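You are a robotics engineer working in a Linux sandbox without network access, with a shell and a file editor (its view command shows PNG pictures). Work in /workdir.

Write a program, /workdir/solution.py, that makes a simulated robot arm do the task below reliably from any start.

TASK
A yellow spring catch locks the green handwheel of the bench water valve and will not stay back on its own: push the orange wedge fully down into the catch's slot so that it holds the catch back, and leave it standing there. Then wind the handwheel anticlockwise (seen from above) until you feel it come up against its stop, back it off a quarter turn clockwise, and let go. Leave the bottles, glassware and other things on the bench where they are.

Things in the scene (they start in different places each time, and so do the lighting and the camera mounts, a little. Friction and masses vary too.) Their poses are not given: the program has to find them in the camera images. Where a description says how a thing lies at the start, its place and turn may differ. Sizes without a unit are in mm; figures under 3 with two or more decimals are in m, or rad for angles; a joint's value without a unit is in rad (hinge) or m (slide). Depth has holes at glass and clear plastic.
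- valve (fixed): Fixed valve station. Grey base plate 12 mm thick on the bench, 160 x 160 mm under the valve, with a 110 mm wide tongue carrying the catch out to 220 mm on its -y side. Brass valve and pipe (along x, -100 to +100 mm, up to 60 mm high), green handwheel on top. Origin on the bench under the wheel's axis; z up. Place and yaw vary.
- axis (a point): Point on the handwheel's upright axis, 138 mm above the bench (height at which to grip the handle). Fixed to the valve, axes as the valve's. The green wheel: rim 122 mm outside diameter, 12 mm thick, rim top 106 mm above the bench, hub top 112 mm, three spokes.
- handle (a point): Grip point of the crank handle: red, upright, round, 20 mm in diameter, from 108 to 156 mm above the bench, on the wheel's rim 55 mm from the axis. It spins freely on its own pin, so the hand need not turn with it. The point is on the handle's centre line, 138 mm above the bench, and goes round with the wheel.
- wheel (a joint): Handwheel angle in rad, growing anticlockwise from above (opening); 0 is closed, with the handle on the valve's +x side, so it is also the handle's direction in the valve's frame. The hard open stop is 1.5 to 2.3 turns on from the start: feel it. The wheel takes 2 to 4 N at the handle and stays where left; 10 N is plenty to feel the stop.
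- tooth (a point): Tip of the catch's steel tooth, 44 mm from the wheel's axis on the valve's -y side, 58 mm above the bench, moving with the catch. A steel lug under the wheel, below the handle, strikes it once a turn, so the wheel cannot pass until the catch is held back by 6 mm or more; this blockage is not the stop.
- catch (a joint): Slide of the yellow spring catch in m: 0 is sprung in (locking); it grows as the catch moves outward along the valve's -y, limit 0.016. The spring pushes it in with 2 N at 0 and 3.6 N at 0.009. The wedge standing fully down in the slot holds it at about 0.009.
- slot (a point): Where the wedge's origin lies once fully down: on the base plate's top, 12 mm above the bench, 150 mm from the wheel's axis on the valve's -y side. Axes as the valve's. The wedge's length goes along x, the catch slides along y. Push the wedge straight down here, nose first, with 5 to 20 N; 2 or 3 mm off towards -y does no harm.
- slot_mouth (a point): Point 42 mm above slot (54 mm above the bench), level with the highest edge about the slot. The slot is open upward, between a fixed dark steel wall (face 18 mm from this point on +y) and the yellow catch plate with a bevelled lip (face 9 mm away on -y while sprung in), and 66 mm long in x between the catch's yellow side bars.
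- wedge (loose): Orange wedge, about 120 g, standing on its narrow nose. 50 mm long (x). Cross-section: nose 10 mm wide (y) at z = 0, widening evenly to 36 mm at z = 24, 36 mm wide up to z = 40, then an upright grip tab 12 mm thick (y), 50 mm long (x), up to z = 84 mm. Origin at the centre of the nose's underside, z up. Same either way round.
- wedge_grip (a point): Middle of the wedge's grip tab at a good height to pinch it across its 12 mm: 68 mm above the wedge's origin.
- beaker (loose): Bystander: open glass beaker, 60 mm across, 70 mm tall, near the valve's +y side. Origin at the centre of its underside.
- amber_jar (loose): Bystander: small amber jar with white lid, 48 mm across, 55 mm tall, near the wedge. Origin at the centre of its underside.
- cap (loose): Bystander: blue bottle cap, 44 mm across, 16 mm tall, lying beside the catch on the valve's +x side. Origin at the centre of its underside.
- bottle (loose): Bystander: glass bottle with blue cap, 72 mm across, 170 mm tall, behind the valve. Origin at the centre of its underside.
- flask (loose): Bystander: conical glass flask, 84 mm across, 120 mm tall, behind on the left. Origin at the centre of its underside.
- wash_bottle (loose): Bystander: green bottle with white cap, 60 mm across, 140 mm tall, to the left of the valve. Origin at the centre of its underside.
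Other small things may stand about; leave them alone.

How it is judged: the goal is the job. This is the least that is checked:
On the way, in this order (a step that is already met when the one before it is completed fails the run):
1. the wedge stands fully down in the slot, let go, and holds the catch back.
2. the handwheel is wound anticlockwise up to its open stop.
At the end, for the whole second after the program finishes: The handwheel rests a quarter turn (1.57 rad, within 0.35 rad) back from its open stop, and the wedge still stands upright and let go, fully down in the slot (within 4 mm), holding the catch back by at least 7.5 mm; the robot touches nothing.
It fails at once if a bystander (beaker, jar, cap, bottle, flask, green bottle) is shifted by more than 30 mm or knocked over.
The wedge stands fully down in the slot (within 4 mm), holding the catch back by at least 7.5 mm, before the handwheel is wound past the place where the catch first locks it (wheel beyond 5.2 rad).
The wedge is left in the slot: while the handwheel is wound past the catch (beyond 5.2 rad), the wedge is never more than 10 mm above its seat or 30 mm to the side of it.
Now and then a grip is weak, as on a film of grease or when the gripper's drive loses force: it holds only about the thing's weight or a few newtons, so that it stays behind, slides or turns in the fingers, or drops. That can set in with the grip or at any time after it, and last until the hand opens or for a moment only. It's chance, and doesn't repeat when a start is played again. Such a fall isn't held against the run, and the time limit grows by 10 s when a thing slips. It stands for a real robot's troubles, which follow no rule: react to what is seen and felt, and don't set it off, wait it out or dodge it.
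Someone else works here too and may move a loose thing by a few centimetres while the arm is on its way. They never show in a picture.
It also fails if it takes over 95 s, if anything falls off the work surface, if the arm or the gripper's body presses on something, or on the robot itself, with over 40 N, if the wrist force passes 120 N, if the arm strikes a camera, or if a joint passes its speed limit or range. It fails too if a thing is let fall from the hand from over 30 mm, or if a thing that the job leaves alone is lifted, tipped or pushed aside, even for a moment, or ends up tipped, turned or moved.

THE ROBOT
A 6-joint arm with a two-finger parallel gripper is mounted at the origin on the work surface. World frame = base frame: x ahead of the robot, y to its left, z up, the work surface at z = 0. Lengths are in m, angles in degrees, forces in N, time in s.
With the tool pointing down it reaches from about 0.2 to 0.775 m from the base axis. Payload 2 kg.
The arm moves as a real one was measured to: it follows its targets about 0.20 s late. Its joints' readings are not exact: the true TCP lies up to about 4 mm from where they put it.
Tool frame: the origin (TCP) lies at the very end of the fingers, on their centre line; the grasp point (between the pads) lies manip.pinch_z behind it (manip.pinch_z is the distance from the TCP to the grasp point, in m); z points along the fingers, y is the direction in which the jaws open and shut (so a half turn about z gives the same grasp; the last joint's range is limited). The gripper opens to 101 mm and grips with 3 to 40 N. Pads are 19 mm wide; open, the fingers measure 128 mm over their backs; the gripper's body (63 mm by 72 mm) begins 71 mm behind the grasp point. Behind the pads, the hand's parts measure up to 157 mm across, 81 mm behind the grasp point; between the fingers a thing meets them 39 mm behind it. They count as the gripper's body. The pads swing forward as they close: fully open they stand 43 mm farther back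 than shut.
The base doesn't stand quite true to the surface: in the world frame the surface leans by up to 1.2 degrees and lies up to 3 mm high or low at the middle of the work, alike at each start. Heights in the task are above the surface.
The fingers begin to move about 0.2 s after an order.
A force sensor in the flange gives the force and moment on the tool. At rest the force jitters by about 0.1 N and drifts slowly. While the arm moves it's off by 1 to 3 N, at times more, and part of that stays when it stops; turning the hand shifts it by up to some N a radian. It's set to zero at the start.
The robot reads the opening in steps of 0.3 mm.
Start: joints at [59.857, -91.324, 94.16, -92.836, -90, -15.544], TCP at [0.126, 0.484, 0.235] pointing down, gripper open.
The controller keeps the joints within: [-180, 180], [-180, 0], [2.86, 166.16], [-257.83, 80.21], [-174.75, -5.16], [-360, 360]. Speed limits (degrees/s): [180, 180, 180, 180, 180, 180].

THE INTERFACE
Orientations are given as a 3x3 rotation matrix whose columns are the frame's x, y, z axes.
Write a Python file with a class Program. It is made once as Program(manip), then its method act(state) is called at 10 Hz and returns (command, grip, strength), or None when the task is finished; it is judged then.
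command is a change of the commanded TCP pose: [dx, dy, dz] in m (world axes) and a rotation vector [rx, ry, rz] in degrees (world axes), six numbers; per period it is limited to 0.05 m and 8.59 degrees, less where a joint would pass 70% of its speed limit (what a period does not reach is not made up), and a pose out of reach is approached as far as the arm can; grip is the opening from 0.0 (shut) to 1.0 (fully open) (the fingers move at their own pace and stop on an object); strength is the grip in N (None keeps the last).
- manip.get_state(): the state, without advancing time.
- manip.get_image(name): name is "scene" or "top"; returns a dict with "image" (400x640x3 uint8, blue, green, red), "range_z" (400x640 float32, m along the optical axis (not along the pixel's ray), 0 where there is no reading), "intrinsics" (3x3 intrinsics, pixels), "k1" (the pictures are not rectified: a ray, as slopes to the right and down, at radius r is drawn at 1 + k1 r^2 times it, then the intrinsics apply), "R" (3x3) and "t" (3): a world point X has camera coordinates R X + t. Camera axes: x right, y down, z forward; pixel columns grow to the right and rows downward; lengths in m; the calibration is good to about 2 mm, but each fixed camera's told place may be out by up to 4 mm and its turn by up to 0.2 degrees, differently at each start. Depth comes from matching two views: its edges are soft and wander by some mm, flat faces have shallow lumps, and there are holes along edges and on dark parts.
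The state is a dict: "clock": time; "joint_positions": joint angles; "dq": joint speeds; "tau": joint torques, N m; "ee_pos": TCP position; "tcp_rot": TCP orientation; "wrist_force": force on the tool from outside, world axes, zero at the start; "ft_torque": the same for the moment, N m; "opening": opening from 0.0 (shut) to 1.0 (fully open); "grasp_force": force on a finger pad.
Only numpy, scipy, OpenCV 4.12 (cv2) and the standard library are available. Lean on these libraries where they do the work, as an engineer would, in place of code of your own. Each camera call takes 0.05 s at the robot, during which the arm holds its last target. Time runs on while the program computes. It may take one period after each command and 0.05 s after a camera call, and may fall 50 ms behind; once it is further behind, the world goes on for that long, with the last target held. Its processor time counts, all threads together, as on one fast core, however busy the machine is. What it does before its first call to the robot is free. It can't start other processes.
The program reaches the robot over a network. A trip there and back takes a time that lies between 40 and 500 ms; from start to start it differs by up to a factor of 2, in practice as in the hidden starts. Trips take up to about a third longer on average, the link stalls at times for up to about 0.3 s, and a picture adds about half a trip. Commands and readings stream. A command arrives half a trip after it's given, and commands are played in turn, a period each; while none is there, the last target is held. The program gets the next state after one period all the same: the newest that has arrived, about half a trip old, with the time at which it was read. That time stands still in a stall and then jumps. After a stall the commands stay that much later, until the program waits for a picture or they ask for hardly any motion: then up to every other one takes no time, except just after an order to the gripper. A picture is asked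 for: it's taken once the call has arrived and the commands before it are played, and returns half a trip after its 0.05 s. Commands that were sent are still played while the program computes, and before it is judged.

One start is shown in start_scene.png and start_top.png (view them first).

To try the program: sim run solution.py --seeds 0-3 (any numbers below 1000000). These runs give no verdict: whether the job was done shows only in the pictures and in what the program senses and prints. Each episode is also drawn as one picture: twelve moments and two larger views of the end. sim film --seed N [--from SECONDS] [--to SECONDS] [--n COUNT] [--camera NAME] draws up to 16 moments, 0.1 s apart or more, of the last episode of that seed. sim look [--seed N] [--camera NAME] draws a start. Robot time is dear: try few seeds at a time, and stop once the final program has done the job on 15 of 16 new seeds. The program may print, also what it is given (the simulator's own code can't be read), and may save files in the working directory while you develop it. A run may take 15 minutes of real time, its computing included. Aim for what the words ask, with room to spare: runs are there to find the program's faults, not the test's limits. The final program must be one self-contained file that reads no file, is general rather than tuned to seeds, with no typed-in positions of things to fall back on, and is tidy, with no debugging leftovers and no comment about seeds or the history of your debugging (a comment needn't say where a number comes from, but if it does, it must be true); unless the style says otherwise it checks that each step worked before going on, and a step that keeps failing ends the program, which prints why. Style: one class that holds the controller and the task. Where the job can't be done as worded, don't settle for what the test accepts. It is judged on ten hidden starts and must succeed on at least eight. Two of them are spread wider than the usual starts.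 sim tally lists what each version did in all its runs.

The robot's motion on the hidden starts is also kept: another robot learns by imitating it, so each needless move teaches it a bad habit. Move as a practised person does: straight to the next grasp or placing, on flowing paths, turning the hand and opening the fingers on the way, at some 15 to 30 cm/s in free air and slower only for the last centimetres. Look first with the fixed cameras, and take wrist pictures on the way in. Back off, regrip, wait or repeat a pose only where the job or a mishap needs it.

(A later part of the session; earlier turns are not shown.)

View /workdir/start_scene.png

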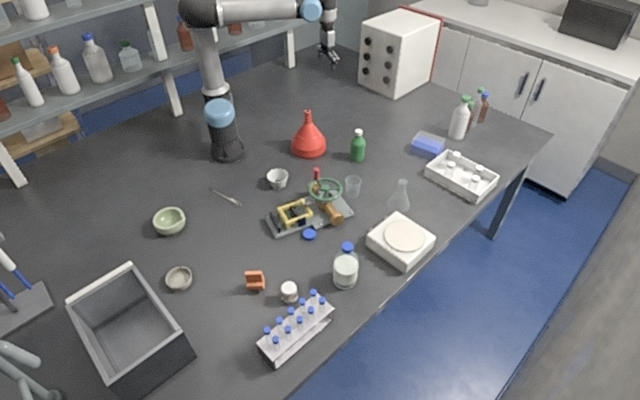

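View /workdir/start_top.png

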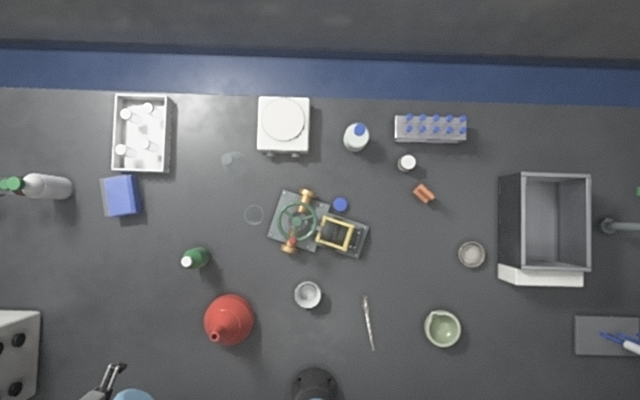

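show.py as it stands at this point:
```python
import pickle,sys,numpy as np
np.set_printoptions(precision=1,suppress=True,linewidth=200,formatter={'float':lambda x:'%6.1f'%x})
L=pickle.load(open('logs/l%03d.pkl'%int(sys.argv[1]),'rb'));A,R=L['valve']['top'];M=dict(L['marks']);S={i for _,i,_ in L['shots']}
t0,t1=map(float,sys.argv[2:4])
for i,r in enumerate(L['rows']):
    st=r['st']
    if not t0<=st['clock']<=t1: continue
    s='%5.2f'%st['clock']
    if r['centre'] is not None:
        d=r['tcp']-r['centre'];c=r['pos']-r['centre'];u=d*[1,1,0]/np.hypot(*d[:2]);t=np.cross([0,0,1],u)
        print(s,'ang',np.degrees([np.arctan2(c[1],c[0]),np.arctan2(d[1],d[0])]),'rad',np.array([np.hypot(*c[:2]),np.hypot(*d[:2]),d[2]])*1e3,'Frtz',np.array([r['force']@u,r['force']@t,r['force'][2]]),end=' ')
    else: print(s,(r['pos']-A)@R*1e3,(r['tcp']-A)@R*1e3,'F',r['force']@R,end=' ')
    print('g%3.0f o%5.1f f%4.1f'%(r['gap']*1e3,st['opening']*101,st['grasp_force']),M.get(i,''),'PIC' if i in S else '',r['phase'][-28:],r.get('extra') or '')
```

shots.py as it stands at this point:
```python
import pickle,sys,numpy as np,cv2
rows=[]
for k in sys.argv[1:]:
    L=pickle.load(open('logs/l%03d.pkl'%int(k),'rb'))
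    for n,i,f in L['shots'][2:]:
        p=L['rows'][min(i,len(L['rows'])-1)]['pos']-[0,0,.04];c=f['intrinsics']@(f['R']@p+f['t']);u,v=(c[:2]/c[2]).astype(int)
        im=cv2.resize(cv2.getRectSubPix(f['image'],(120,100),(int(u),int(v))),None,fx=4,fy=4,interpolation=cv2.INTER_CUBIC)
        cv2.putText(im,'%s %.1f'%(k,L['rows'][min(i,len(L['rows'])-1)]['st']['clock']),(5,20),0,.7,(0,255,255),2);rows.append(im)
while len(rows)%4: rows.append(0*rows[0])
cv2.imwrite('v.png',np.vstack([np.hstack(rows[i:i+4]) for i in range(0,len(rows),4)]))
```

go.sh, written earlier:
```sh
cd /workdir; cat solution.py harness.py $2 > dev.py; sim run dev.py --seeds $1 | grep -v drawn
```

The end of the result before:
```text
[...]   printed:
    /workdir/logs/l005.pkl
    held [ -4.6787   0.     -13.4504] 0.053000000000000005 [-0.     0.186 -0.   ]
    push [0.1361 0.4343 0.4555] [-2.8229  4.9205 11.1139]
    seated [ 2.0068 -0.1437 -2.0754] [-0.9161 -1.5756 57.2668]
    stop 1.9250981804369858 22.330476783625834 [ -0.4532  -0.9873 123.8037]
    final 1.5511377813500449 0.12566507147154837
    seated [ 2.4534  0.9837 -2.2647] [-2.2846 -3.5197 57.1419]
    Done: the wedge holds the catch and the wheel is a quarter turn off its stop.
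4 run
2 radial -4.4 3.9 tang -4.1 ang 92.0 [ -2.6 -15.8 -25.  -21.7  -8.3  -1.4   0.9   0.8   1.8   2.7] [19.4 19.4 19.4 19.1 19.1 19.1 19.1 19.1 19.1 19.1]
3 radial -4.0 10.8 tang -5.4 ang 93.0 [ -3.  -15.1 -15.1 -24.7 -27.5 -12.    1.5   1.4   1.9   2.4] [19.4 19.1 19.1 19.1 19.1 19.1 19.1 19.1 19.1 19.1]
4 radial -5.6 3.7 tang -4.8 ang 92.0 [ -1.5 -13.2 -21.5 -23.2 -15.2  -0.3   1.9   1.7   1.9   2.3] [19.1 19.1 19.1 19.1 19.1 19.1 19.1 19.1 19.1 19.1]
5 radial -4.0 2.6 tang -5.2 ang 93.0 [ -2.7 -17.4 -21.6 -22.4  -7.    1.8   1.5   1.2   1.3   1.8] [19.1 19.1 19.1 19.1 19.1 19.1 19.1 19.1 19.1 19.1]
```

```bash
cd /workdir; bash go.sh 4-11
```

```text
seed 4: ran (32.45 s, 0.42 s of it while the program computed)
  peaks (forces smoothed over 0.04 s; joint_speed as a share of its limit): {'wrist_N': 24.59, 'joint_speed': 0.42}
  printed:
    /workdir/logs/l008.pkl
    held [ 1.1035  0.     -9.9856] 0.053000000000000005 [-0.     -0.0026  0.    ]
    push [ 0.0239  0.221  -0.0916] [-3.7413  1.851   9.2436]
    seated [-1.5995 -0.8208 -3.7059] [-4.3356  0.1728 57.1312]
    stop 1.911381956234542 21.289226241080943 [ -1.6478  -2.4209 123.9467]
    final 1.5900813182626088 -0.21391717517697223
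    seated [-2.2898 -2.3761 -0.6448] [-0.9173  3.3568 57.19  ]
    Done: the wedge holds the catch and the wheel is a quarter turn off its stop.
seed 5: ran (35.94 s, 0.27 s of it while the program computed)
  peaks (forces smoothed over 0.04 s; joint_speed as a share of its limit): {'wrist_N': 30.4, 'joint_speed': 0.48}
  printed:
    /workdir/logs/l007.pkl
    held [  3.3316  -0.     -11.5028] 0.053000000000000005 [ 0.     -1.0968  0.    ]
    push [0.04   0.532  0.9058] [-3.8685  3.9922 10.2907]
    seated [-2.2526 -2.3067 -1.725 ] [ 1.9706  0.5069 57.2596]
    stop 2.082417940340849 27.550040447933522 [  2.4646  -1.7471 123.4042]
    final 1.5736761887124544 -0.07466686843902298
    seated [-5.0507 -1.1154 -4.0764] [ 5.2677 -2.312  57.0062]
    Done: the wedge holds the catch and the wheel is a quarter turn off its stop.
seed 6: ran (38.17 s, 0.28 s of it while the program computed)
  peaks (forces smoothed over 0.04 s; joint_speed as a share of its limit): {'wrist_N': 25.29, 'joint_speed': 0.36}
  printed:
    /workdir/logs/l009.pkl
    held [  0.0131   0.     -10.3969] 0.053000000000000005 [0.     0.3248 0.    ]
    push [0.2064 0.4317 0.436 ] [-3.6785  3.4742 13.412 ]
    seated [ 3.0523  0.003  -2.2025] [-3.2805 -0.3753 57.2006]
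    stop 2.1459696725787927 23.34171100008411 [  0.4049  -1.1139 123.4554]
    final 1.5832400172110788 -0.031101541612128112
    seated [ 0.9265  0.6133 -3.3085] [-1.1306 -0.4068 57.2832]
    Done: the wedge holds the catch and the wheel is a quarter turn off its stop.
seed 7: ran (34.0 s, 0.28 s of it while the program computed)
  peaks (forces smoothed over 0.04 s; joint_speed as a share of its limit): {'wrist_N': 28.45, 'joint_speed': 0.32}
  printed:
    /workdir/logs/l006.pkl
    held [  0.7291   0.     -13.9781] 0.053000000000000005 [0.     5.6578 0.    ]
    push [0.0939 0.4263 0.5382] [-1.1909  2.241   7.0425]
    seated [ 0.1808  0.9196 -1.7821] [ 1.536  -3.1254 57.1899]
    stop 1.9343088312484793 23.61249191724152 [ -0.4214  -2.0853 124.1787]
    final 1.5526524181904477 -0.08948620191977433
    seated [3.013  1.4911 0.45  ] [-2.3194 -5.0645 57.0244]
    Done: the wedge holds the catch and the wheel is a quarter turn off its stop.
seed 8: ran (35.05 s, 0.18 s of it while the program computed)
  peaks (forces smoothed over 0.04 s; joint_speed as a share of its limit): {'wrist_N': 29.09, 'joint_speed': 0.28}
  printed:
    /workdir/logs/l010.pkl
    held [ -1.9587   0.     -10.9668] 0.053000000000000005 [-0.      0.3806 -0.    ]
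    push [-0.0523  0.573   0.5187] [-1.6112  3.9556  7.3347]
    seated [ 0.1211 -1.1562 -0.49  ] [ 1.9595  1.1036 57.2516]
    stop 1.9757096415336541 27.307758145875816 [  0.5125  -1.6754 123.9645]
    final 1.5861693627486098 0.21424967624461233
    seated [ 1.4488  1.0793 -2.9093] [-3.1445 -0.2843 57.2087]
    Done: the wedge holds the catch and the wheel is a quarter turn off its stop.
seed 9: ran (29.76 s, 0.19 s of it while the program computed)
  peaks (forces smoothed over 0.04 s; joint_speed as a share of its limit): {'wrist_N': 31.25, 'joint_speed': 0.32}
  printed:
    /workdir/logs/l011.pkl
    held [  7.2464   0.     -13.4132] 0.053000000000000005 [ 0.     -2.1597 -0.    ]
    push [0.0313 0.5292 0.1939] [-3.9633  4.4367 11.5511]
    seated [ 1.3566  0.5253 -1.7931] [-5.0875 -1.4859 57.0501]
    stop 1.7819446361438946 28.96695793532813 [ -0.0632  -2.4335 123.6072]
    final 1.6240813460814554 0.17180253060949008
    seated [0.4179 0.5141 0.0668] [ 0.2938 -1.7646 57.2678]
    Done: the wedge holds the catch and the wheel is a quarter turn off its stop.
seed 10: ran (44.19 s, 0.25 s of it while the program computed)
  peaks (forces smoothed over 0.04 s; joint_speed as a share of its limit): {'wrist_N': 34.93, 'joint_speed': 0.47}
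  printed:
    /workdir/logs/l012.pkl
    held [-2.6246 -0.     -7.7139] 0.053000000000000005 [-0.     -2.7272  0.    ]
    The wedge did not go home.
    held [ 0.4382 -0.     -5.2927] 0.052984871654581864 [-0.     -1.9674 -0.    ]
    push [0.5376 0.3459 2.9413] [-5.754   6.0891 22.6143]
    seated [-2.713   3.7004 -0.9392] [ 0.7965 -2.0143 57.2548]
    stop 2.047838035084916 25.865081757178757 [  2.2277   1.6296 124.0354]
    final 1.57684742157611 -0.15986410545721125
    seated [-2.115   0.0319 -3.0504] [-0.1545  3.7852 57.1704]
    Done: the wedge holds the catch and the wheel is a quarter turn off its stop.
seed 11: ran (36.58 s, 0.28 s of it while the program computed)
  peaks (forces smoothed over 0.04 s; joint_speed as a share of its limit): {'wrist_N': 32.09, 'joint_speed': 0.42}
  printed:
    /workdir/logs/l013.pkl
    held [ -1.9331  -0.     -11.0233] 0.053000000000000005 [ 0.    -0.346  0.   ]
    push [0.1754 0.5281 0.0151] [-2.3795  4.4062 10.6256]
    seated [-1.7509  0.7956 -0.0778] [-0.8947 -3.6838 57.1702]
    stop 2.0695582619987496 29.295834189285284 [ -0.0583   0.8384 123.2762]
    final 1.6244330022744862 -0.28089712237541914
    seated [ 0.4184  0.875  -0.8474] [ 2.9685 -2.5954 57.1599]
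    Done: the wedge holds the catch and the wheel is a quarter turn off its stop.
8 run
```

```bash
cd /workdir; python3 show.py 12 6 24 | cut -c1-150; python3 shots.py 12 7
```

View /workdir/v.png

```text
 6.08 [  81.5 -376.4   97.1] [  81.3 -376.3  111.3] F [  -0.9    0.3   -0.0] g 44 o 44.0 f 0.0   seat_wedge/take_wedge/glide 
 6.17 [  81.5 -376.4   86.4] [  81.4 -376.4  108.9] F [  -0.5   -0.4    0.3] g 44 o 44.0 f 0.0   seat_wedge/take_wedge/glide 
 6.28 [  81.5 -376.4   74.6] [  81.5 -376.4  106.1] F [  -0.3   -0.1    0.6] g 44 o 44.0 f 0.0   seat_wedge/take_wedge/glide 
 6.38 [  81.5 -376.4   63.9] [  81.6 -376.4  101.0] F [  -0.2    0.3   -0.1] g 44 o 44.0 f 0.0   seat_wedge/take_wedge/glide 
 6.48 [  81.5 -376.4   56.0] [  81.7 -376.5   92.0] F [  -0.3   -0.2    0.8] g 44 o 44.0 f 0.0   seat_wedge/take_wedge/glide 
 6.58 [  81.5 -376.4   53.0] [  81.7 -376.5   82.6] F [  -0.8   -0.0   -0.3] g 44 o 44.0 f 0.0   seat_wedge/take_wedge/glide 
 6.67 [  81.5 -376.4   53.0] [  81.6 -376.5   72.2] F [  -0.3   -0.5   -0.4] g  0 o 44.0 f 0.0   seat_wedge/take_wedge/grip 
 6.78 [  81.5 -376.4   53.0] [  81.5 -376.4   63.2] F [  -0.4   -0.2    0.0] g  0 o 44.0 f 0.0   seat_wedge/take_wedge/grip 
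 6.87 [  81.5 -376.4   53.0] [  81.4 -376.4   57.7] F [  -0.3    0.3    0.3] g  0 o 44.0 f 0.0   seat_wedge/take_wedge/grip 
 6.94 [  81.5 -376.4   53.0] [  81.5 -376.3   55.4] F [   0.4    0.1    0.3] g  0 o 44.0 f 0.0   seat_wedge/take_wedge/grip 
 7.08 [  81.5 -376.4   53.0] [  81.5 -376.3   53.7] F [   0.2    0.2   -0.2] g  0 o 30.5 f 0.0   seat_wedge/take_wedge/grip 
 7.17 [  81.5 -376.4   53.0] [  81.5 -376.4   53.3] F [   0.1   -0.3   -0.2] g  0 o 18.7 f 0.0   seat_wedge/take_wedge/grip 
 7.28 [  81.5 -376.4   53.0] [  81.6 -376.5   53.4] F [  -0.5    0.2    3.0] g  0 o 11.1 f37.0   seat_wedge/take_wedge/grip 
 7.38 [  81.5 -376.4   56.8] [  81.6 -376.5   53.4] F [  -0.4    0.4    4.0] g  0 o 11.1 f37.2   seat_wedge/carry_wedge/glide 
 7.47 [  81.5 -376.4   66.8] [  81.6 -376.5   53.3] F [  -0.7    0.3    4.2] g  0 o 11.1 f37.2   seat_wedge/carry_wedge/glide 
 7.57 [  81.5 -376.4   80.7] [  81.5 -376.4   53.5] F [  -0.4   -0.1   -0.9] g  0 o 11.1 f36.6   seat_wedge/carry_wedge/glide 
 7.67 [  81.5 -376.4   96.4] [  81.3 -376.3   55.2] F [   0.3   -0.1   -1.8] g  0 o 11.1 f36.6   seat_wedge/carry_wedge/glide 
 7.78 [  80.8 -374.6  111.6] [  81.3 -376.3   61.9] F [   0.7   -0.1   -1.8] g  0 o 11.1 f36.6   seat_wedge/carry_wedge/glide 
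 7.88 [  78.5 -368.0  124.1] [  81.4 -376.4   72.3] F [  -0.5   -0.6   -1.5] g  0 o 11.1 f36.6   seat_wedge/carry_wedge/glide 
 7.97 [  74.7 -357.4  131.7] [  81.5 -376.3   85.7] F [  -0.1   -1.6   -1.6] g  0 o 11.1 f36.6   seat_wedge/carry_wedge/glide 
 8.07 [  69.7 -343.2  133.0] [  81.2 -375.3   98.9] F [   0.2   -1.2   -1.5] g  0 o 11.1 f36.6   seat_wedge/carry_wedge/glide 
 8.18 [  63.6 -326.3  133.0] [  79.7 -371.0  113.3] F [  -0.3   -0.1   -0.8] g  0 o 11.1 f36.6   seat_wedge/carry_wedge/glide 
 8.28 [  56.9 -307.3  133.0] [  76.9 -363.2  123.5] F [  -0.3   -0.7   -0.6] g  0 o 11.1 f36.6   seat_wedge/carry_wedge/glide 
 8.37 [  49.6 -286.9  133.0] [  73.3 -352.8  128.8] F [  -0.7   -0.1   -0.7] g  0 o 11.1 f36.6   seat_wedge/carry_wedge/glide 
 8.47 [  42.0 -265.7  133.0] [  67.7 -337.2  131.6] F [   0.9   -0.3   -0.4] g  0 o 11.1 f36.6   seat_wedge/carry_wedge/glide 
 8.57 [  34.5 -244.5  133.0] [  61.8 -320.0  132.5] F [   0.5    0.1   -0.4] g  0 o 11.1 f36.6   seat_wedge/carry_wedge/glide 
 8.68 [  27.1 -223.9  133.0] [  54.5 -299.3  132.9] F [  -0.8   -0.3   -2.3] g  0 o 11.1 f36.5   seat_wedge/carry_wedge/glide 
 8.78 [  20.3 -204.7  133.0] [  47.4 -279.1  133.1] F [   0.6   -0.0   -3.1] g  0 o 11.1 f36.5   seat_wedge/carry_wedge/glide 
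 8.88 [  14.1 -187.4  133.0] [  40.6 -260.0  133.1] F [  -0.4    1.1   -1.5] g  0 o 11.1 f36.5   seat_wedge/carry_wedge/glide 
 8.97 [   8.9 -172.7  133.0] [  33.2 -239.3  133.2] F [   0.2    1.3   -1.2] g  0 o 11.1 f36.5   seat_wedge/carry_wedge/glide 
 9.07 [   4.9 -161.4  133.0] [  26.7 -221.1  133.1] F [   0.4    0.1   -1.0] g  0 o 11.1 f36.5   seat_wedge/carry_wedge/glide 
 9.18 [   2.3 -154.1  133.0] [  19.5 -201.1  133.1] F [   1.0    1.6   -1.2] g  0 o 11.1 f36.5   seat_wedge/carry_wedge/glide 
 9.27 [   1.3 -151.6  133.0] [  14.1 -186.1  133.1] F [   0.8    0.4   -1.8] g  0 o 11.1 f36.5   seat_wedge/carry_wedge/glide 
 9.38 [   1.3 -151.6  133.0] [   8.8 -171.6  133.0] F [   0.8    1.3   -1.6] g  0 o 11.1 f36.5   eat_wedge/carry_wedge/settle 
 9.47 [   1.3 -151.6  133.0] [   5.1 -161.8  133.0] F [   1.4    0.0   -2.5] g  0 o 11.1 f36.5   eat_wedge/carry_wedge/settle 
 9.57 [   1.3 -151.6  133.0] [   3.0 -155.9  133.1] F [   1.3    1.5   -1.8] g  0 o 11.1 f36.5   eat_wedge/carry_wedge/settle 
 9.68 [   2.9 -154.9  130.0] [   1.9 -153.2  133.0] F [   0.1    0.1    0.5] g  0 o 11.1 f36.5  PIC seat_wedge/push_wedge 
 9.93 [   3.5 -156.2  124.0] [   1.3 -151.6  132.9] F [  -0.3   -0.3    1.0] g  0 o 11.1 f36.5   seat_wedge/push_wedge 
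10.03 [   3.8 -156.7  116.0] [   1.6 -152.1  132.6] F [  -0.5   -0.1    0.9] g  0 o 11.1 f36.5   seat_wedge/push_wedge 
10.13 [   3.9 -157.0  108.0] [   2.3 -153.7  130.5] F [   0.0    0.0    1.0] g  0 o 11.1 f36.5   seat_wedge/push_wedge 
10.23 [   3.9 -157.0  100.0] [   3.0 -155.1  126.0] F [   0.1   -0.5    1.6] g  0 o 11.1 f36.5   seat_wedge/push_wedge 
10.33 [   3.9 -157.1   92.0] [   3.5 -156.1  120.0] F [   0.4   -0.6    0.7] g  0 o 11.1 f36.5   seat_wedge/push_wedge 
10.43 [   3.9 -157.1   84.0] [   3.7 -156.6  113.1] F [   0.7   -0.8    0.5] g  0 o 11.1 f36.5   seat_wedge/push_wedge 
10.53 [   4.0 -157.1   76.0] [   3.9 -156.9  105.6] F [   0.6   -0.6    0.1] g  0 o 11.1 f36.5   seat_wedge/push_wedge 
10.63 [   4.0 -157.1   70.8] [   4.0 -156.9   97.8] F [   0.3    2.9    2.8] g  0 o 11.1 f36.8   seat_wedge/push_wedge 
10.73 [   4.0 -157.1   67.5] [   4.1 -156.7   90.0] F [   0.3    2.8    4.2] g  0 o 11.1 f36.9   seat_wedge/push_wedge 
10.83 [   4.0 -157.1   65.3] [   4.1 -156.6   82.3] F [  -0.5    3.1    3.7] g  0 o 11.1 f37.1   seat_wedge/push_wedge 
10.93 [   4.0 -157.1   65.5] [   4.1 -156.6   75.9] F [  -1.4    4.5   15.9] g  0 o 11.1 f39.2   seat_wedge/push_wedge 
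11.03 [   4.0 -157.1   64.0] [   3.9 -156.5   71.4] F [  -0.7    4.4    0.6] g  0 o 11.1 f36.7   seat_wedge/push_wedge 
11.12 [   4.0 -157.1   63.0] [   3.9 -156.5   68.0] F [   0.6    4.1    1.9] g  0 o 11.1 f36.7   seat_wedge/push_wedge 
11.12 [   4.0 -157.1   63.0] [   3.9 -156.5   68.0] F [   0.6    4.1    1.9] g  0 o 11.1 f36.7   seat_wedge/push_wedge 
11.12 [   4.0 -157.1   63.0] [   3.9 -156.5   68.0] F [   0.6    4.1    1.9] g  0 o 11.1 f36.7   seat_wedge/push_wedge 
11.43 [   4.0 -157.1   63.0] [   4.1 -156.5   64.7] F [  -3.1    5.1   11.7] g  0 o 11.1 f38.1   seat_wedge/push_wedge 
11.53 [   4.0 -157.1   63.2] [   4.3 -156.6   64.6] F [  -4.4    5.8   17.8] g  0 o 11.1 f39.0   seat_wedge/push_wedge 
11.63 [   4.0 -157.1   63.4] [   4.5 -156.7   64.5] F [  -5.8    6.0   24.4] g  0 o 11.1 f39.8   seat_wedge/push_wedge 
11.73 [   4.0 -157.1   63.6] [   4.6 -156.7   64.5] F [  -6.3    5.9   26.4] g  0 o 11.1 f40.2   seat_wedge/push_wedge 
11.84 [   4.0 -157.1   63.8] [   4.7 -156.7   64.5] F [  -6.4    6.2   26.2] g  0 o 11.1 f40.3   seat_wedge/push_wedge 
11.93 [   4.0 -157.1   64.0] [   4.6 -156.7   64.5] F [  -5.7    5.9   24.3] g  0 o 11.1 f40.2   seat_wedge/push_wedge 
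12.03 [   4.0 -157.1   64.2] [   4.6 -156.7   64.5] F [  -4.1    5.6   21.2] g  0 o 11.1 f39.7   seat_wedge/push_wedge 
12.12 [   4.0 -157.1   64.4] [   4.6 -156.7   64.6] F [  -3.0    5.4   18.8] g  0 o 11.1 f39.3   seat_wedge/push_wedge 
12.23 [   4.0 -157.1   64.6] [   4.5 -156.7   64.6] F [  -1.5    4.5   14.8] g  0 o 11.1 f38.7   seat_wedge/push_wedge 
12.32 [   4.0 -157.1   64.6] [   4.5 -156.7   64.6] F [  -0.3    4.6   12.1] g  0 o 11.1 f38.3   seat_wedge/push_wedge 
12.43 [   4.0 -157.1   64.1] [   4.4 -156.7   64.7] F [   1.0    3.9    8.8] g  0 o 11.1 f37.7   seat_wedge/push_wedge 
12.53 [   4.0 -157.1   63.3] [   4.4 -156.6   64.7] F [   2.1    3.7    5.9] g  0 o 11.1 f37.3   seat_wedge/push_wedge 
12.64 [   4.0 -157.1   62.6] [   4.4 -156.6   64.7] F [   2.5    3.6    4.5] g  0 o 11.1 f37.1   seat_wedge/push_wedge 
12.73 [   4.0 -157.1   62.3] [   4.4 -156.6   64.7] F [   2.1    3.8    6.2] g  0 o 11.1 f37.3   seat_wedge/push_wedge 
12.83 [   4.0 -157.1   62.3] [   4.4 -156.7   64.6] F [  -0.8    4.6   13.1] g  0 o 11.1 f38.3   seat_wedge/push_wedge 
12.92 [   4.0 -157.1   62.5] [   4.6 -156.7   64.6] F [  -3.7    5.6   21.7] g  0 o 11.1 f39.6   seat_wedge/push_wedge 
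12.96 [   4.0 -157.1   62.7] [   4.6 -156.7   64.5] F [  -5.2    6.1   25.9] g  0 o 11.1 f40.2   seat_wedge/push_wedge 
13.13 [   4.0 -157.1   62.9] [   4.9 -156.8   64.4] F [  -8.4    7.0   35.1] g  0 o 11.1 f41.5   seat_wedge/push_wedge 
13.23 [   4.0 -157.1   63.1] [   5.0 -156.8   64.4] F [  -8.1    6.9   35.1] g  0 o 11.1 f41.6   seat_wedge/push_wedge 
13.33 [   4.0 -157.1   63.3] [   5.0 -156.8   64.5] F [  -7.1    6.4   32.1] g  0 o 11.1 f41.3   seat_wedge/push_wedge 
13.44 [   4.0 -157.1   63.5] [   4.9 -156.9   64.5] F [  -5.3    6.1   28.5] g  0 o 11.1 f40.7   seat_wedge/push_wedge 
13.54 [   4.0 -157.1   63.7] [   4.9 -156.8   64.5] F [  -3.7    5.4   25.2] g  0 o 11.1 f40.2   seat_wedge/push_wedge 
13.63 [   4.0 -157.1   63.9] [   4.9 -156.8   64.5] F [  -2.7    5.4   22.0] g  0 o 11.1 f39.7   seat_wedge/push_wedge 
13.73 [   4.0 -157.1   64.1] [   4.8 -156.8   64.6] F [  -1.2    5.0   18.5] g  0 o 11.1 f39.2   seat_wedge/push_wedge 
13.83 [   4.0 -157.1   64.3] [   4.8 -156.8   64.6] F [   0.1    4.5   15.7] g  0 o 11.1 f38.8   seat_wedge/push_wedge 
13.93 [   4.0 -157.1   64.3] [   4.7 -156.7   64.6] F [   1.5    4.1   12.5] g  0 o 11.1 f38.3   seat_wedge/push_wedge 
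14.03 [   4.0 -157.1   64.3] [   4.7 -156.7   64.6] F [   2.5    3.8    9.7] g 43 o 11.1 f37.8   t_wedge/search_wedge/release 
14.14 [   4.0 -157.1   64.3] [   4.6 -156.7   64.7] F [   2.9    3.5    7.6] g 43 o 11.1 f37.5   t_wedge/search_wedge/release 
14.23 [   4.0 -157.1   68.2] [   4.5 -156.7   64.8] F [   2.8    3.8    6.6] g 43 o 11.1 f37.4   eat_wedge/search_wedge/glide 
14.33 [   4.0 -157.1   78.4] [   4.5 -156.7   64.7] F [   2.3    4.0    6.7] g 43 o 11.1 f37.4   eat_wedge/search_wedge/glide 
14.43 [   4.0 -157.1   93.3] [   3.9 -157.0   64.5] F [   0.0   -0.1    1.7] g 43 o 22.5 f 0.0   eat_wedge/search_wedge/glide 
14.53 [   4.0 -157.1  110.9] [   3.8 -157.0   66.4] F [  -0.0   -0.2    1.5] g 43 o 35.0 f 0.0   eat_wedge/search_wedge/glide 
14.63 [   4.0 -157.1  129.4] [   3.8 -157.1   72.2] F [   0.3    0.8    0.1] g 43 o 43.0 f 0.0   eat_wedge/search_wedge/glide 
14.73 [   4.0 -157.1  147.1] [   4.0 -157.1   82.6] F [   0.3   -0.2    1.1] g 43 o 43.0 f 0.0   eat_wedge/search_wedge/glide 
14.83 [   4.0 -157.1  161.9] [   4.2 -157.2   96.8] F [   0.3    0.2    0.6] g 43 o 43.0 f 0.0   eat_wedge/search_wedge/glide 
14.93 [   4.0 -157.1  172.2] [   4.4 -157.2  113.4] F [  -0.9    0.1    0.5] g 43 o 43.0 f 0.0   eat_wedge/search_wedge/glide 
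15.03 [   4.0 -157.1  176.0] [   4.5 -157.3  130.7] F [   1.3    0.7    0.8] g 43 o 43.0 f 0.0   eat_wedge/search_wedge/glide 
15.14 [   2.5 -155.1  174.3] [   4.5 -157.3  148.2] F [   1.2   -1.5    1.7] g 44 o 43.0 f 0.0  PIC dge/reach_wedge/travel/glide 
15.42 [   1.8 -154.0  166.5] [   4.2 -157.2  172.8] F [   0.6    0.4    1.9] g 44 o 43.0 f 0.0   dge/reach_wedge/travel/glide 
15.51 [   1.8 -154.0  154.5] [   3.9 -156.9  174.5] F [   0.5    0.0    1.7] g 44 o 43.0 f 0.0   dge/reach_wedge/travel/glide 
15.61 [   1.8 -154.0  140.9] [   3.2 -156.0  173.8] F [   0.7   -0.7    2.1] g 44 o 43.7 f 0.0   dge/reach_wedge/travel/glide 
15.71 [   1.8 -154.0  128.2] [   2.6 -155.0  169.0] F [  -0.3   -0.4    3.2] g 44 o 44.0 f 0.0   dge/reach_wedge/travel/glide 
15.81 [   1.8 -154.0  118.7] [   2.3 -154.4  160.3] F [   0.7   -0.6    1.5] g 44 o 44.0 f 0.0   dge/reach_wedge/travel/glide 
15.91 [   1.8 -154.0  115.0] [   2.2 -154.3  148.9] F [   0.5   -0.9    2.5] g 44 o 44.0 f 0.0   dge/reach_wedge/travel/glide 
16.01 [   1.8 -154.0  112.0] [   2.0 -154.1  136.8] F [  -0.0    0.3    0.4] g 44 o 44.0 f 0.0  PIC seat_wedge/take_wedge/glide 
16.27 [   1.8 -154.0  104.1] [   1.7 -154.0  117.9] F [  -0.3    0.2   -0.5] g 44 o 44.0 f 0.0   seat_wedge/take_wedge/glide 
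16.37 [   1.8 -154.0   93.4] [   1.8 -154.0  115.7] F [  -0.0    0.6   -0.2] g 44 o 44.0 f 0.0   seat_wedge/take_wedge/glide 
16.47 [   1.8 -154.0   81.6] [   1.8 -154.1  112.8] F [  -0.2    0.7   -0.1] g 44 o 44.0 f 0.0   seat_wedge/take_wedge/glide 
16.57 [   1.8 -154.0   70.9] [   1.9 -154.1  107.8] F [  -0.1    0.8   -0.0] g 44 o 44.0 f 0.0   seat_wedge/take_wedge/glide 
16.67 [   1.8 -154.0   63.0] [   2.0 -154.1  100.2] F [  -0.5   -0.0    0.5] g 44 o 44.0 f 0.0   seat_wedge/take_wedge/glide 
16.77 [   1.8 -154.0   60.0] [   2.0 -154.1   90.3] F [  -1.2    0.6    0.5] g 44 o 44.0 f 0.0   seat_wedge/take_wedge/glide 
16.88 [   1.8 -154.0   60.0] [   1.9 -154.0   79.1] F [  -0.4    1.0   -0.3] g  0 o 44.0 f 0.0   seat_wedge/take_wedge/grip 
16.97 [   1.8 -154.0   60.0] [   1.9 -154.0   70.9] F [   0.2   -1.1   -0.9] g  0 o 44.0 f 0.0   seat_wedge/take_wedge/grip 
17.07 [   1.8 -154.0   60.0] [   1.8 -154.0   64.5] F [  -0.1    0.4   -0.2] g  0 o 44.0 f 0.0   seat_wedge/take_wedge/grip 
17.17 [   1.8 -154.0   60.0] [   1.7 -154.0   61.9] F [  -0.5   -0.4    0.1] g  0 o 43.7 f 0.0   seat_wedge/take_wedge/grip 
17.27 [   1.8 -154.0   60.0] [   1.8 -154.0   60.7] F [  -0.2   -0.0   -0.0] g  0 o 31.5 f 0.0   seat_wedge/take_wedge/grip 
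17.38 [   1.8 -154.0   60.0] [   1.8 -154.0   60.3] F [  -0.2   -0.5    0.1] g  0 o 17.7 f 0.0   seat_wedge/take_wedge/grip 
17.48 [   1.8 -154.0   60.0] [   1.9 -153.7   60.4] F [  -1.2    2.7    5.6] g  0 o 11.1 f35.0   seat_wedge/take_wedge/grip 
17.57 [   1.8 -154.0   63.9] [   2.0 -153.8   60.4] F [  -1.6    3.1    6.1] g  0 o 11.1 f35.1   seat_wedge/carry_wedge/glide 
17.67 [   1.8 -154.0   73.8] [   2.0 -153.7   60.4] F [  -1.8    2.7    6.4] g  0 o 11.1 f35.1   seat_wedge/carry_wedge/glide 
17.77 [   1.8 -154.0   87.6] [   1.8 -153.7   60.5] F [   0.7    3.0   -1.2] g  0 o 11.1 f34.3   seat_wedge/carry_wedge/glide 
17.87 [   1.8 -154.0  102.7] [   1.5 -153.5   62.2] F [  -0.1    2.6   -3.6] g  0 o 11.1 f34.4   seat_wedge/carry_wedge/glide 
17.97 [   1.8 -154.0  116.8] [   1.5 -153.6   68.1] F [   0.5    1.8   -2.6] g  0 o 11.1 f34.4   seat_wedge/carry_wedge/glide 
18.07 [   1.8 -154.0  127.7] [   1.7 -153.6   78.3] F [  -0.2    2.9   -1.3] g  0 o 11.1 f35.7   seat_wedge/carry_wedge/glide 
18.17 [   1.7 -154.8  132.8] [   1.9 -153.9   91.1] F [   0.2   -1.7   -2.5] g  0 o 11.1 f35.6   seat_wedge/carry_wedge/glide 
18.27 [   1.3 -157.1  133.0] [   2.0 -154.1  104.8] F [   0.4   -0.3   -1.8] g  0 o 11.1 f35.6   seat_wedge/carry_wedge/glide 
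18.37 [   1.3 -157.1  133.0] [   2.1 -154.2  117.0] F [   0.2   -0.3   -1.0] g  0 o 11.1 f35.6   eat_wedge/carry_wedge/settle 
18.47 [   1.3 -157.1  133.0] [   2.0 -154.6  125.7] F [  -0.3   -0.1   -1.4] g  0 o 11.1 f35.6   eat_wedge/carry_wedge/settle 
18.57 [   1.1 -157.3  130.0] [   1.7 -155.7  130.1] F [  -0.3   -0.3   -0.2] g  0 o 11.1 f35.6  PIC seat_wedge/push_wedge 
18.82 [   1.0 -157.4  124.0] [   1.3 -156.9  132.6] F [   0.1   -0.0    0.1] g  0 o 11.1 f35.6   seat_wedge/push_wedge 
18.93 [   0.9 -157.5  116.0] [   1.3 -157.0  132.5] F [  -0.5   -0.2    0.2] g  0 o 11.1 f35.6   seat_wedge/push_wedge 
19.02 [   0.9 -157.5  108.0] [   1.2 -157.2  130.9] F [  -0.1    0.2    0.8] g  0 o 11.1 f35.6   seat_wedge/push_wedge 
19.14 [   0.9 -157.5  100.0] [   1.1 -157.4  126.0] F [  -0.2    0.5    0.1] g  0 o 11.1 f35.6   seat_wedge/push_wedge 
19.23 [   0.9 -157.5   92.0] [   1.0 -157.4  120.8] F [   0.6   -0.6    0.7] g  0 o 11.1 f35.6   seat_wedge/push_wedge 
19.32 [   0.9 -157.5   84.0] [   0.9 -157.5  114.1] F [  -0.1    0.4    1.1] g  0 o 11.1 f35.6   seat_wedge/push_wedge 
19.43 [   0.9 -157.5   76.0] [   1.0 -157.5  105.7] F [   0.5    0.3    1.0] g  0 o 11.1 f35.6   seat_wedge/push_wedge 
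19.53 [   0.9 -157.5   70.0] [   0.9 -157.5   97.1] F [  -0.5   -0.2    1.1] g  0 o 11.1 f35.6   seat_wedge/push_wedge 
19.63 [   0.9 -157.5   66.1] [   1.1 -157.2   89.6] F [  -0.2    2.8    3.1] g  0 o 11.1 f36.0   seat_wedge/push_wedge 
19.74 [   0.9 -157.5   63.5] [   1.0 -157.1   81.4] F [  -0.2    4.1    3.0] g  0 o 11.1 f36.1   seat_wedge/push_wedge 
19.83 [   0.9 -157.5   62.1] [   1.0 -157.0   75.3] F [   0.1    4.4    5.4] g  0 o 11.1 f36.2   seat_wedge/push_wedge 
19.94 [   0.9 -157.5   61.0] [   1.0 -156.9   69.7] F [   0.6    3.6    1.3] g  0 o 11.1 f35.8   seat_wedge/push_wedge 
20.03 [   0.9 -157.5   60.2] [   0.9 -156.9   66.2] F [   0.4    3.8    1.4] g  0 o 11.1 f35.8   seat_wedge/push_wedge 
20.12 [   0.9 -157.5   59.7] [   0.8 -156.9   63.9] F [   0.5    4.9    1.4] g  0 o 11.1 f35.8   seat_wedge/push_wedge 
20.23 [   0.9 -157.5   59.3] [   0.8 -156.8   62.1] F [   0.3    4.2    2.0] g  0 o 11.1 f35.8   seat_wedge/push_wedge 
20.33 [   0.9 -157.5   58.9] [   0.8 -156.9   60.9] F [   0.4    4.5    1.8] g  0 o 11.1 f35.8   seat_wedge/push_wedge 
20.43 [   0.9 -157.5   58.9] [   0.9 -156.9   60.4] F [  -3.0    5.4   11.3] g  0 o 11.1 f37.1   seat_wedge/push_wedge 
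20.53 [   0.9 -157.5   59.1] [   1.2 -157.0   60.3] F [  -4.3    6.0   18.0] g  0 o 11.1 f38.0   seat_wedge/push_wedge 
20.62 [   0.9 -157.5   60.2] [   1.3 -157.1   60.2] F [  -5.7    6.1   22.6] g  0 o 11.1 f38.7   seat_wedge/push_wedge 
20.74 [   0.9 -157.5   60.2] [   1.5 -157.1   60.2] F [  -6.1    6.2   24.6] g 44 o 11.1 f39.0   seat_wedge/release 
20.84 [   0.9 -157.5   60.2] [   1.4 -157.1   60.3] F [  -4.2    5.5   18.7] g 44 o 11.1 f38.5   seat_wedge/release 
20.93 ang [-102.2 -102.0] rad [ 152.5  152.0  -62.7] Frtz [  -4.5   -0.4   10.1] g 52 o 11.1 f37.1   work_wheel/take_handle/glide 
21.03 ang [-102.2 -102.1] rad [ 152.5  152.0  -62.7] Frtz [  -3.0   -0.8    1.7] g 52 o 12.5 f 1.1   work_wheel/take_handle/glide 
21.12 ang [-102.2 -102.2] rad [ 152.5  152.4  -62.6] Frtz [  -0.2   -0.3    2.0] g 52 o 23.6 f 0.0   work_wheel/take_handle/glide 
21.23 ang [-102.2 -102.2] rad [ 152.5  152.4  -59.9] Frtz [   0.4   -0.1    1.4] g 52 o 37.4 f 0.0   work_wheel/take_handle/glide 
21.32 ang [-102.2 -102.2] rad [ 152.4  152.5  -53.5] Frtz [   0.4    0.1    1.6] g 52 o 48.9 f 0.0   work_wheel/take_handle/glide 
21.43 ang [-102.0 -102.1] rad [ 147.4  152.5  -42.0] Frtz [  -0.7    0.0    0.5] g 52 o 52.0 f 0.0   work_wheel/take_handle/glide 
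21.53 ang [-101.7 -102.1] rad [ 135.0  152.6  -25.0] Frtz [  -0.7    1.2   -0.1] g 52 o 52.0 f 0.0   work_wheel/take_handle/glide 
21.63 ang [-101.1 -102.0] rad [ 117.0  152.2   -7.0] Frtz [   0.4   -0.6    0.9] g 52 o 52.0 f 0.0   work_wheel/take_handle/glide 
21.74 ang [ -99.9 -101.8] rad [  94.8  148.6   12.8] Frtz [   0.1    0.6   -0.1] g 52 o 52.0 f 0.0   work_wheel/take_handle/glide 
21.83 ang [ -97.8 -101.6] rad [  70.0  141.0   28.0] Frtz [   0.5    1.0    0.8] g 52 o 52.0 f 0.0   work_wheel/take_handle/glide 
21.94 ang [ -93.1 -101.0] rad [  44.2  126.0   42.0] Frtz [   1.2    0.6    1.9] g 52 o 52.0 f 0.0   work_wheel/take_handle/glide 
22.04 ang [ -76.4 -100.2] rad [  19.8  107.2   49.6] Frtz [   0.8    0.1    2.4] g 52 o 52.0 f 0.0   work_wheel/take_handle/glide 
22.13 ang [  18.7  -98.8] rad [  11.8   86.9   52.8] Frtz [   1.0    1.2    1.4] g 52 o 52.0 f 0.0   work_wheel/take_handle/glide 
22.23 ang [  54.5  -96.4] rad [  29.0   64.8   54.1] Frtz [  -0.2    0.7    1.1] g 52 o 52.0 f 0.0   work_wheel/take_handle/glide 
22.33 ang [  61.4  -89.7] rad [  44.1   38.2   54.8] Frtz [   0.4    0.2    3.0] g 52 o 52.0 f 0.0   work_wheel/take_handle/glide 
22.43 ang [  63.6  -69.2] rad [  53.2   17.8   54.9] Frtz [  -0.2    0.5    1.1] g 52 o 52.0 f 0.0   work_wheel/take_handle/glide 
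22.52 ang [  64.0   21.9] rad [  55.0   13.4   54.8] Frtz [   0.5   -0.4    1.2] g 52 o 52.0 f 0.0   work_wheel/take_handle/glide 
22.63 ang [  64.0   54.1] rad [  55.0   30.2   52.0] Frtz [   0.1   -0.2    2.1] g 52 o 52.0 f 0.0   work_wheel/take_handle/glide 
22.73 ang [  64.0   60.4] rad [  55.0   42.9   45.2] Frtz [   1.4   -0.5    2.2] g 52 o 52.0 f 0.0   work_wheel/take_handle/glide 
22.83 ang [  64.0   62.5] rad [  55.0   50.0   35.1] Frtz [   0.8    0.3    2.0] g 52 o 52.0 f 0.0   work_wheel/take_handle/glide 
22.94 ang [  64.0   63.3] rad [  55.0   53.3   22.4] Frtz [   0.5    0.4    1.1] g  0 o 52.0 f 0.0   work_wheel/take_handle/grip 
23.04 ang [  64.0   63.7] rad [  55.0   54.3   12.0] Frtz [  -0.7   -0.5    0.1] g  0 o 52.0 f 0.0   work_wheel/take_handle/grip 
23.13 ang [  64.0   64.0] rad [  55.0   54.7    5.5] Frtz [  -0.4   -0.2   -0.1] g  0 o 52.0 f 0.0   work_wheel/take_handle/grip 
23.23 ang [  64.0   64.0] rad [  55.0   54.9    2.2] Frtz [  -0.2   -0.1   -0.5] g  0 o 51.0 f 0.0   work_wheel/take_handle/grip 
23.32 ang [  64.0   64.0] rad [  55.0   55.0    1.0] Frtz [  -0.2   -0.1    0.0] g  0 o 40.6 f 0.0   work_wheel/take_handle/grip 
23.43 ang [  64.0   64.0] rad [  55.0   55.0    0.3] Frtz [  -0.4    0.0   -0.1] g  0 o 25.7 f 0.0   work_wheel/take_handle/grip 
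23.54 ang [  64.0   63.8] rad [  55.0   56.5    0.8] Frtz [  10.7    1.0    6.7] g  0 o 19.1 f18.0   work_wheel/take_handle/grip 
23.63 ang [  65.6   63.8] rad [  55.0   54.4   -0.3] Frtz [  10.6    1.2    7.3] g  0 o 19.1 f18.1  PIC work_wheel/wind_to_stop 
23.91 ang [  69.1   63.8] rad [  55.1   54.4   -0.3] Frtz [  10.5    1.3    7.3] g  0 o 19.1 f18.1   work_wheel/wind_to_stop
```

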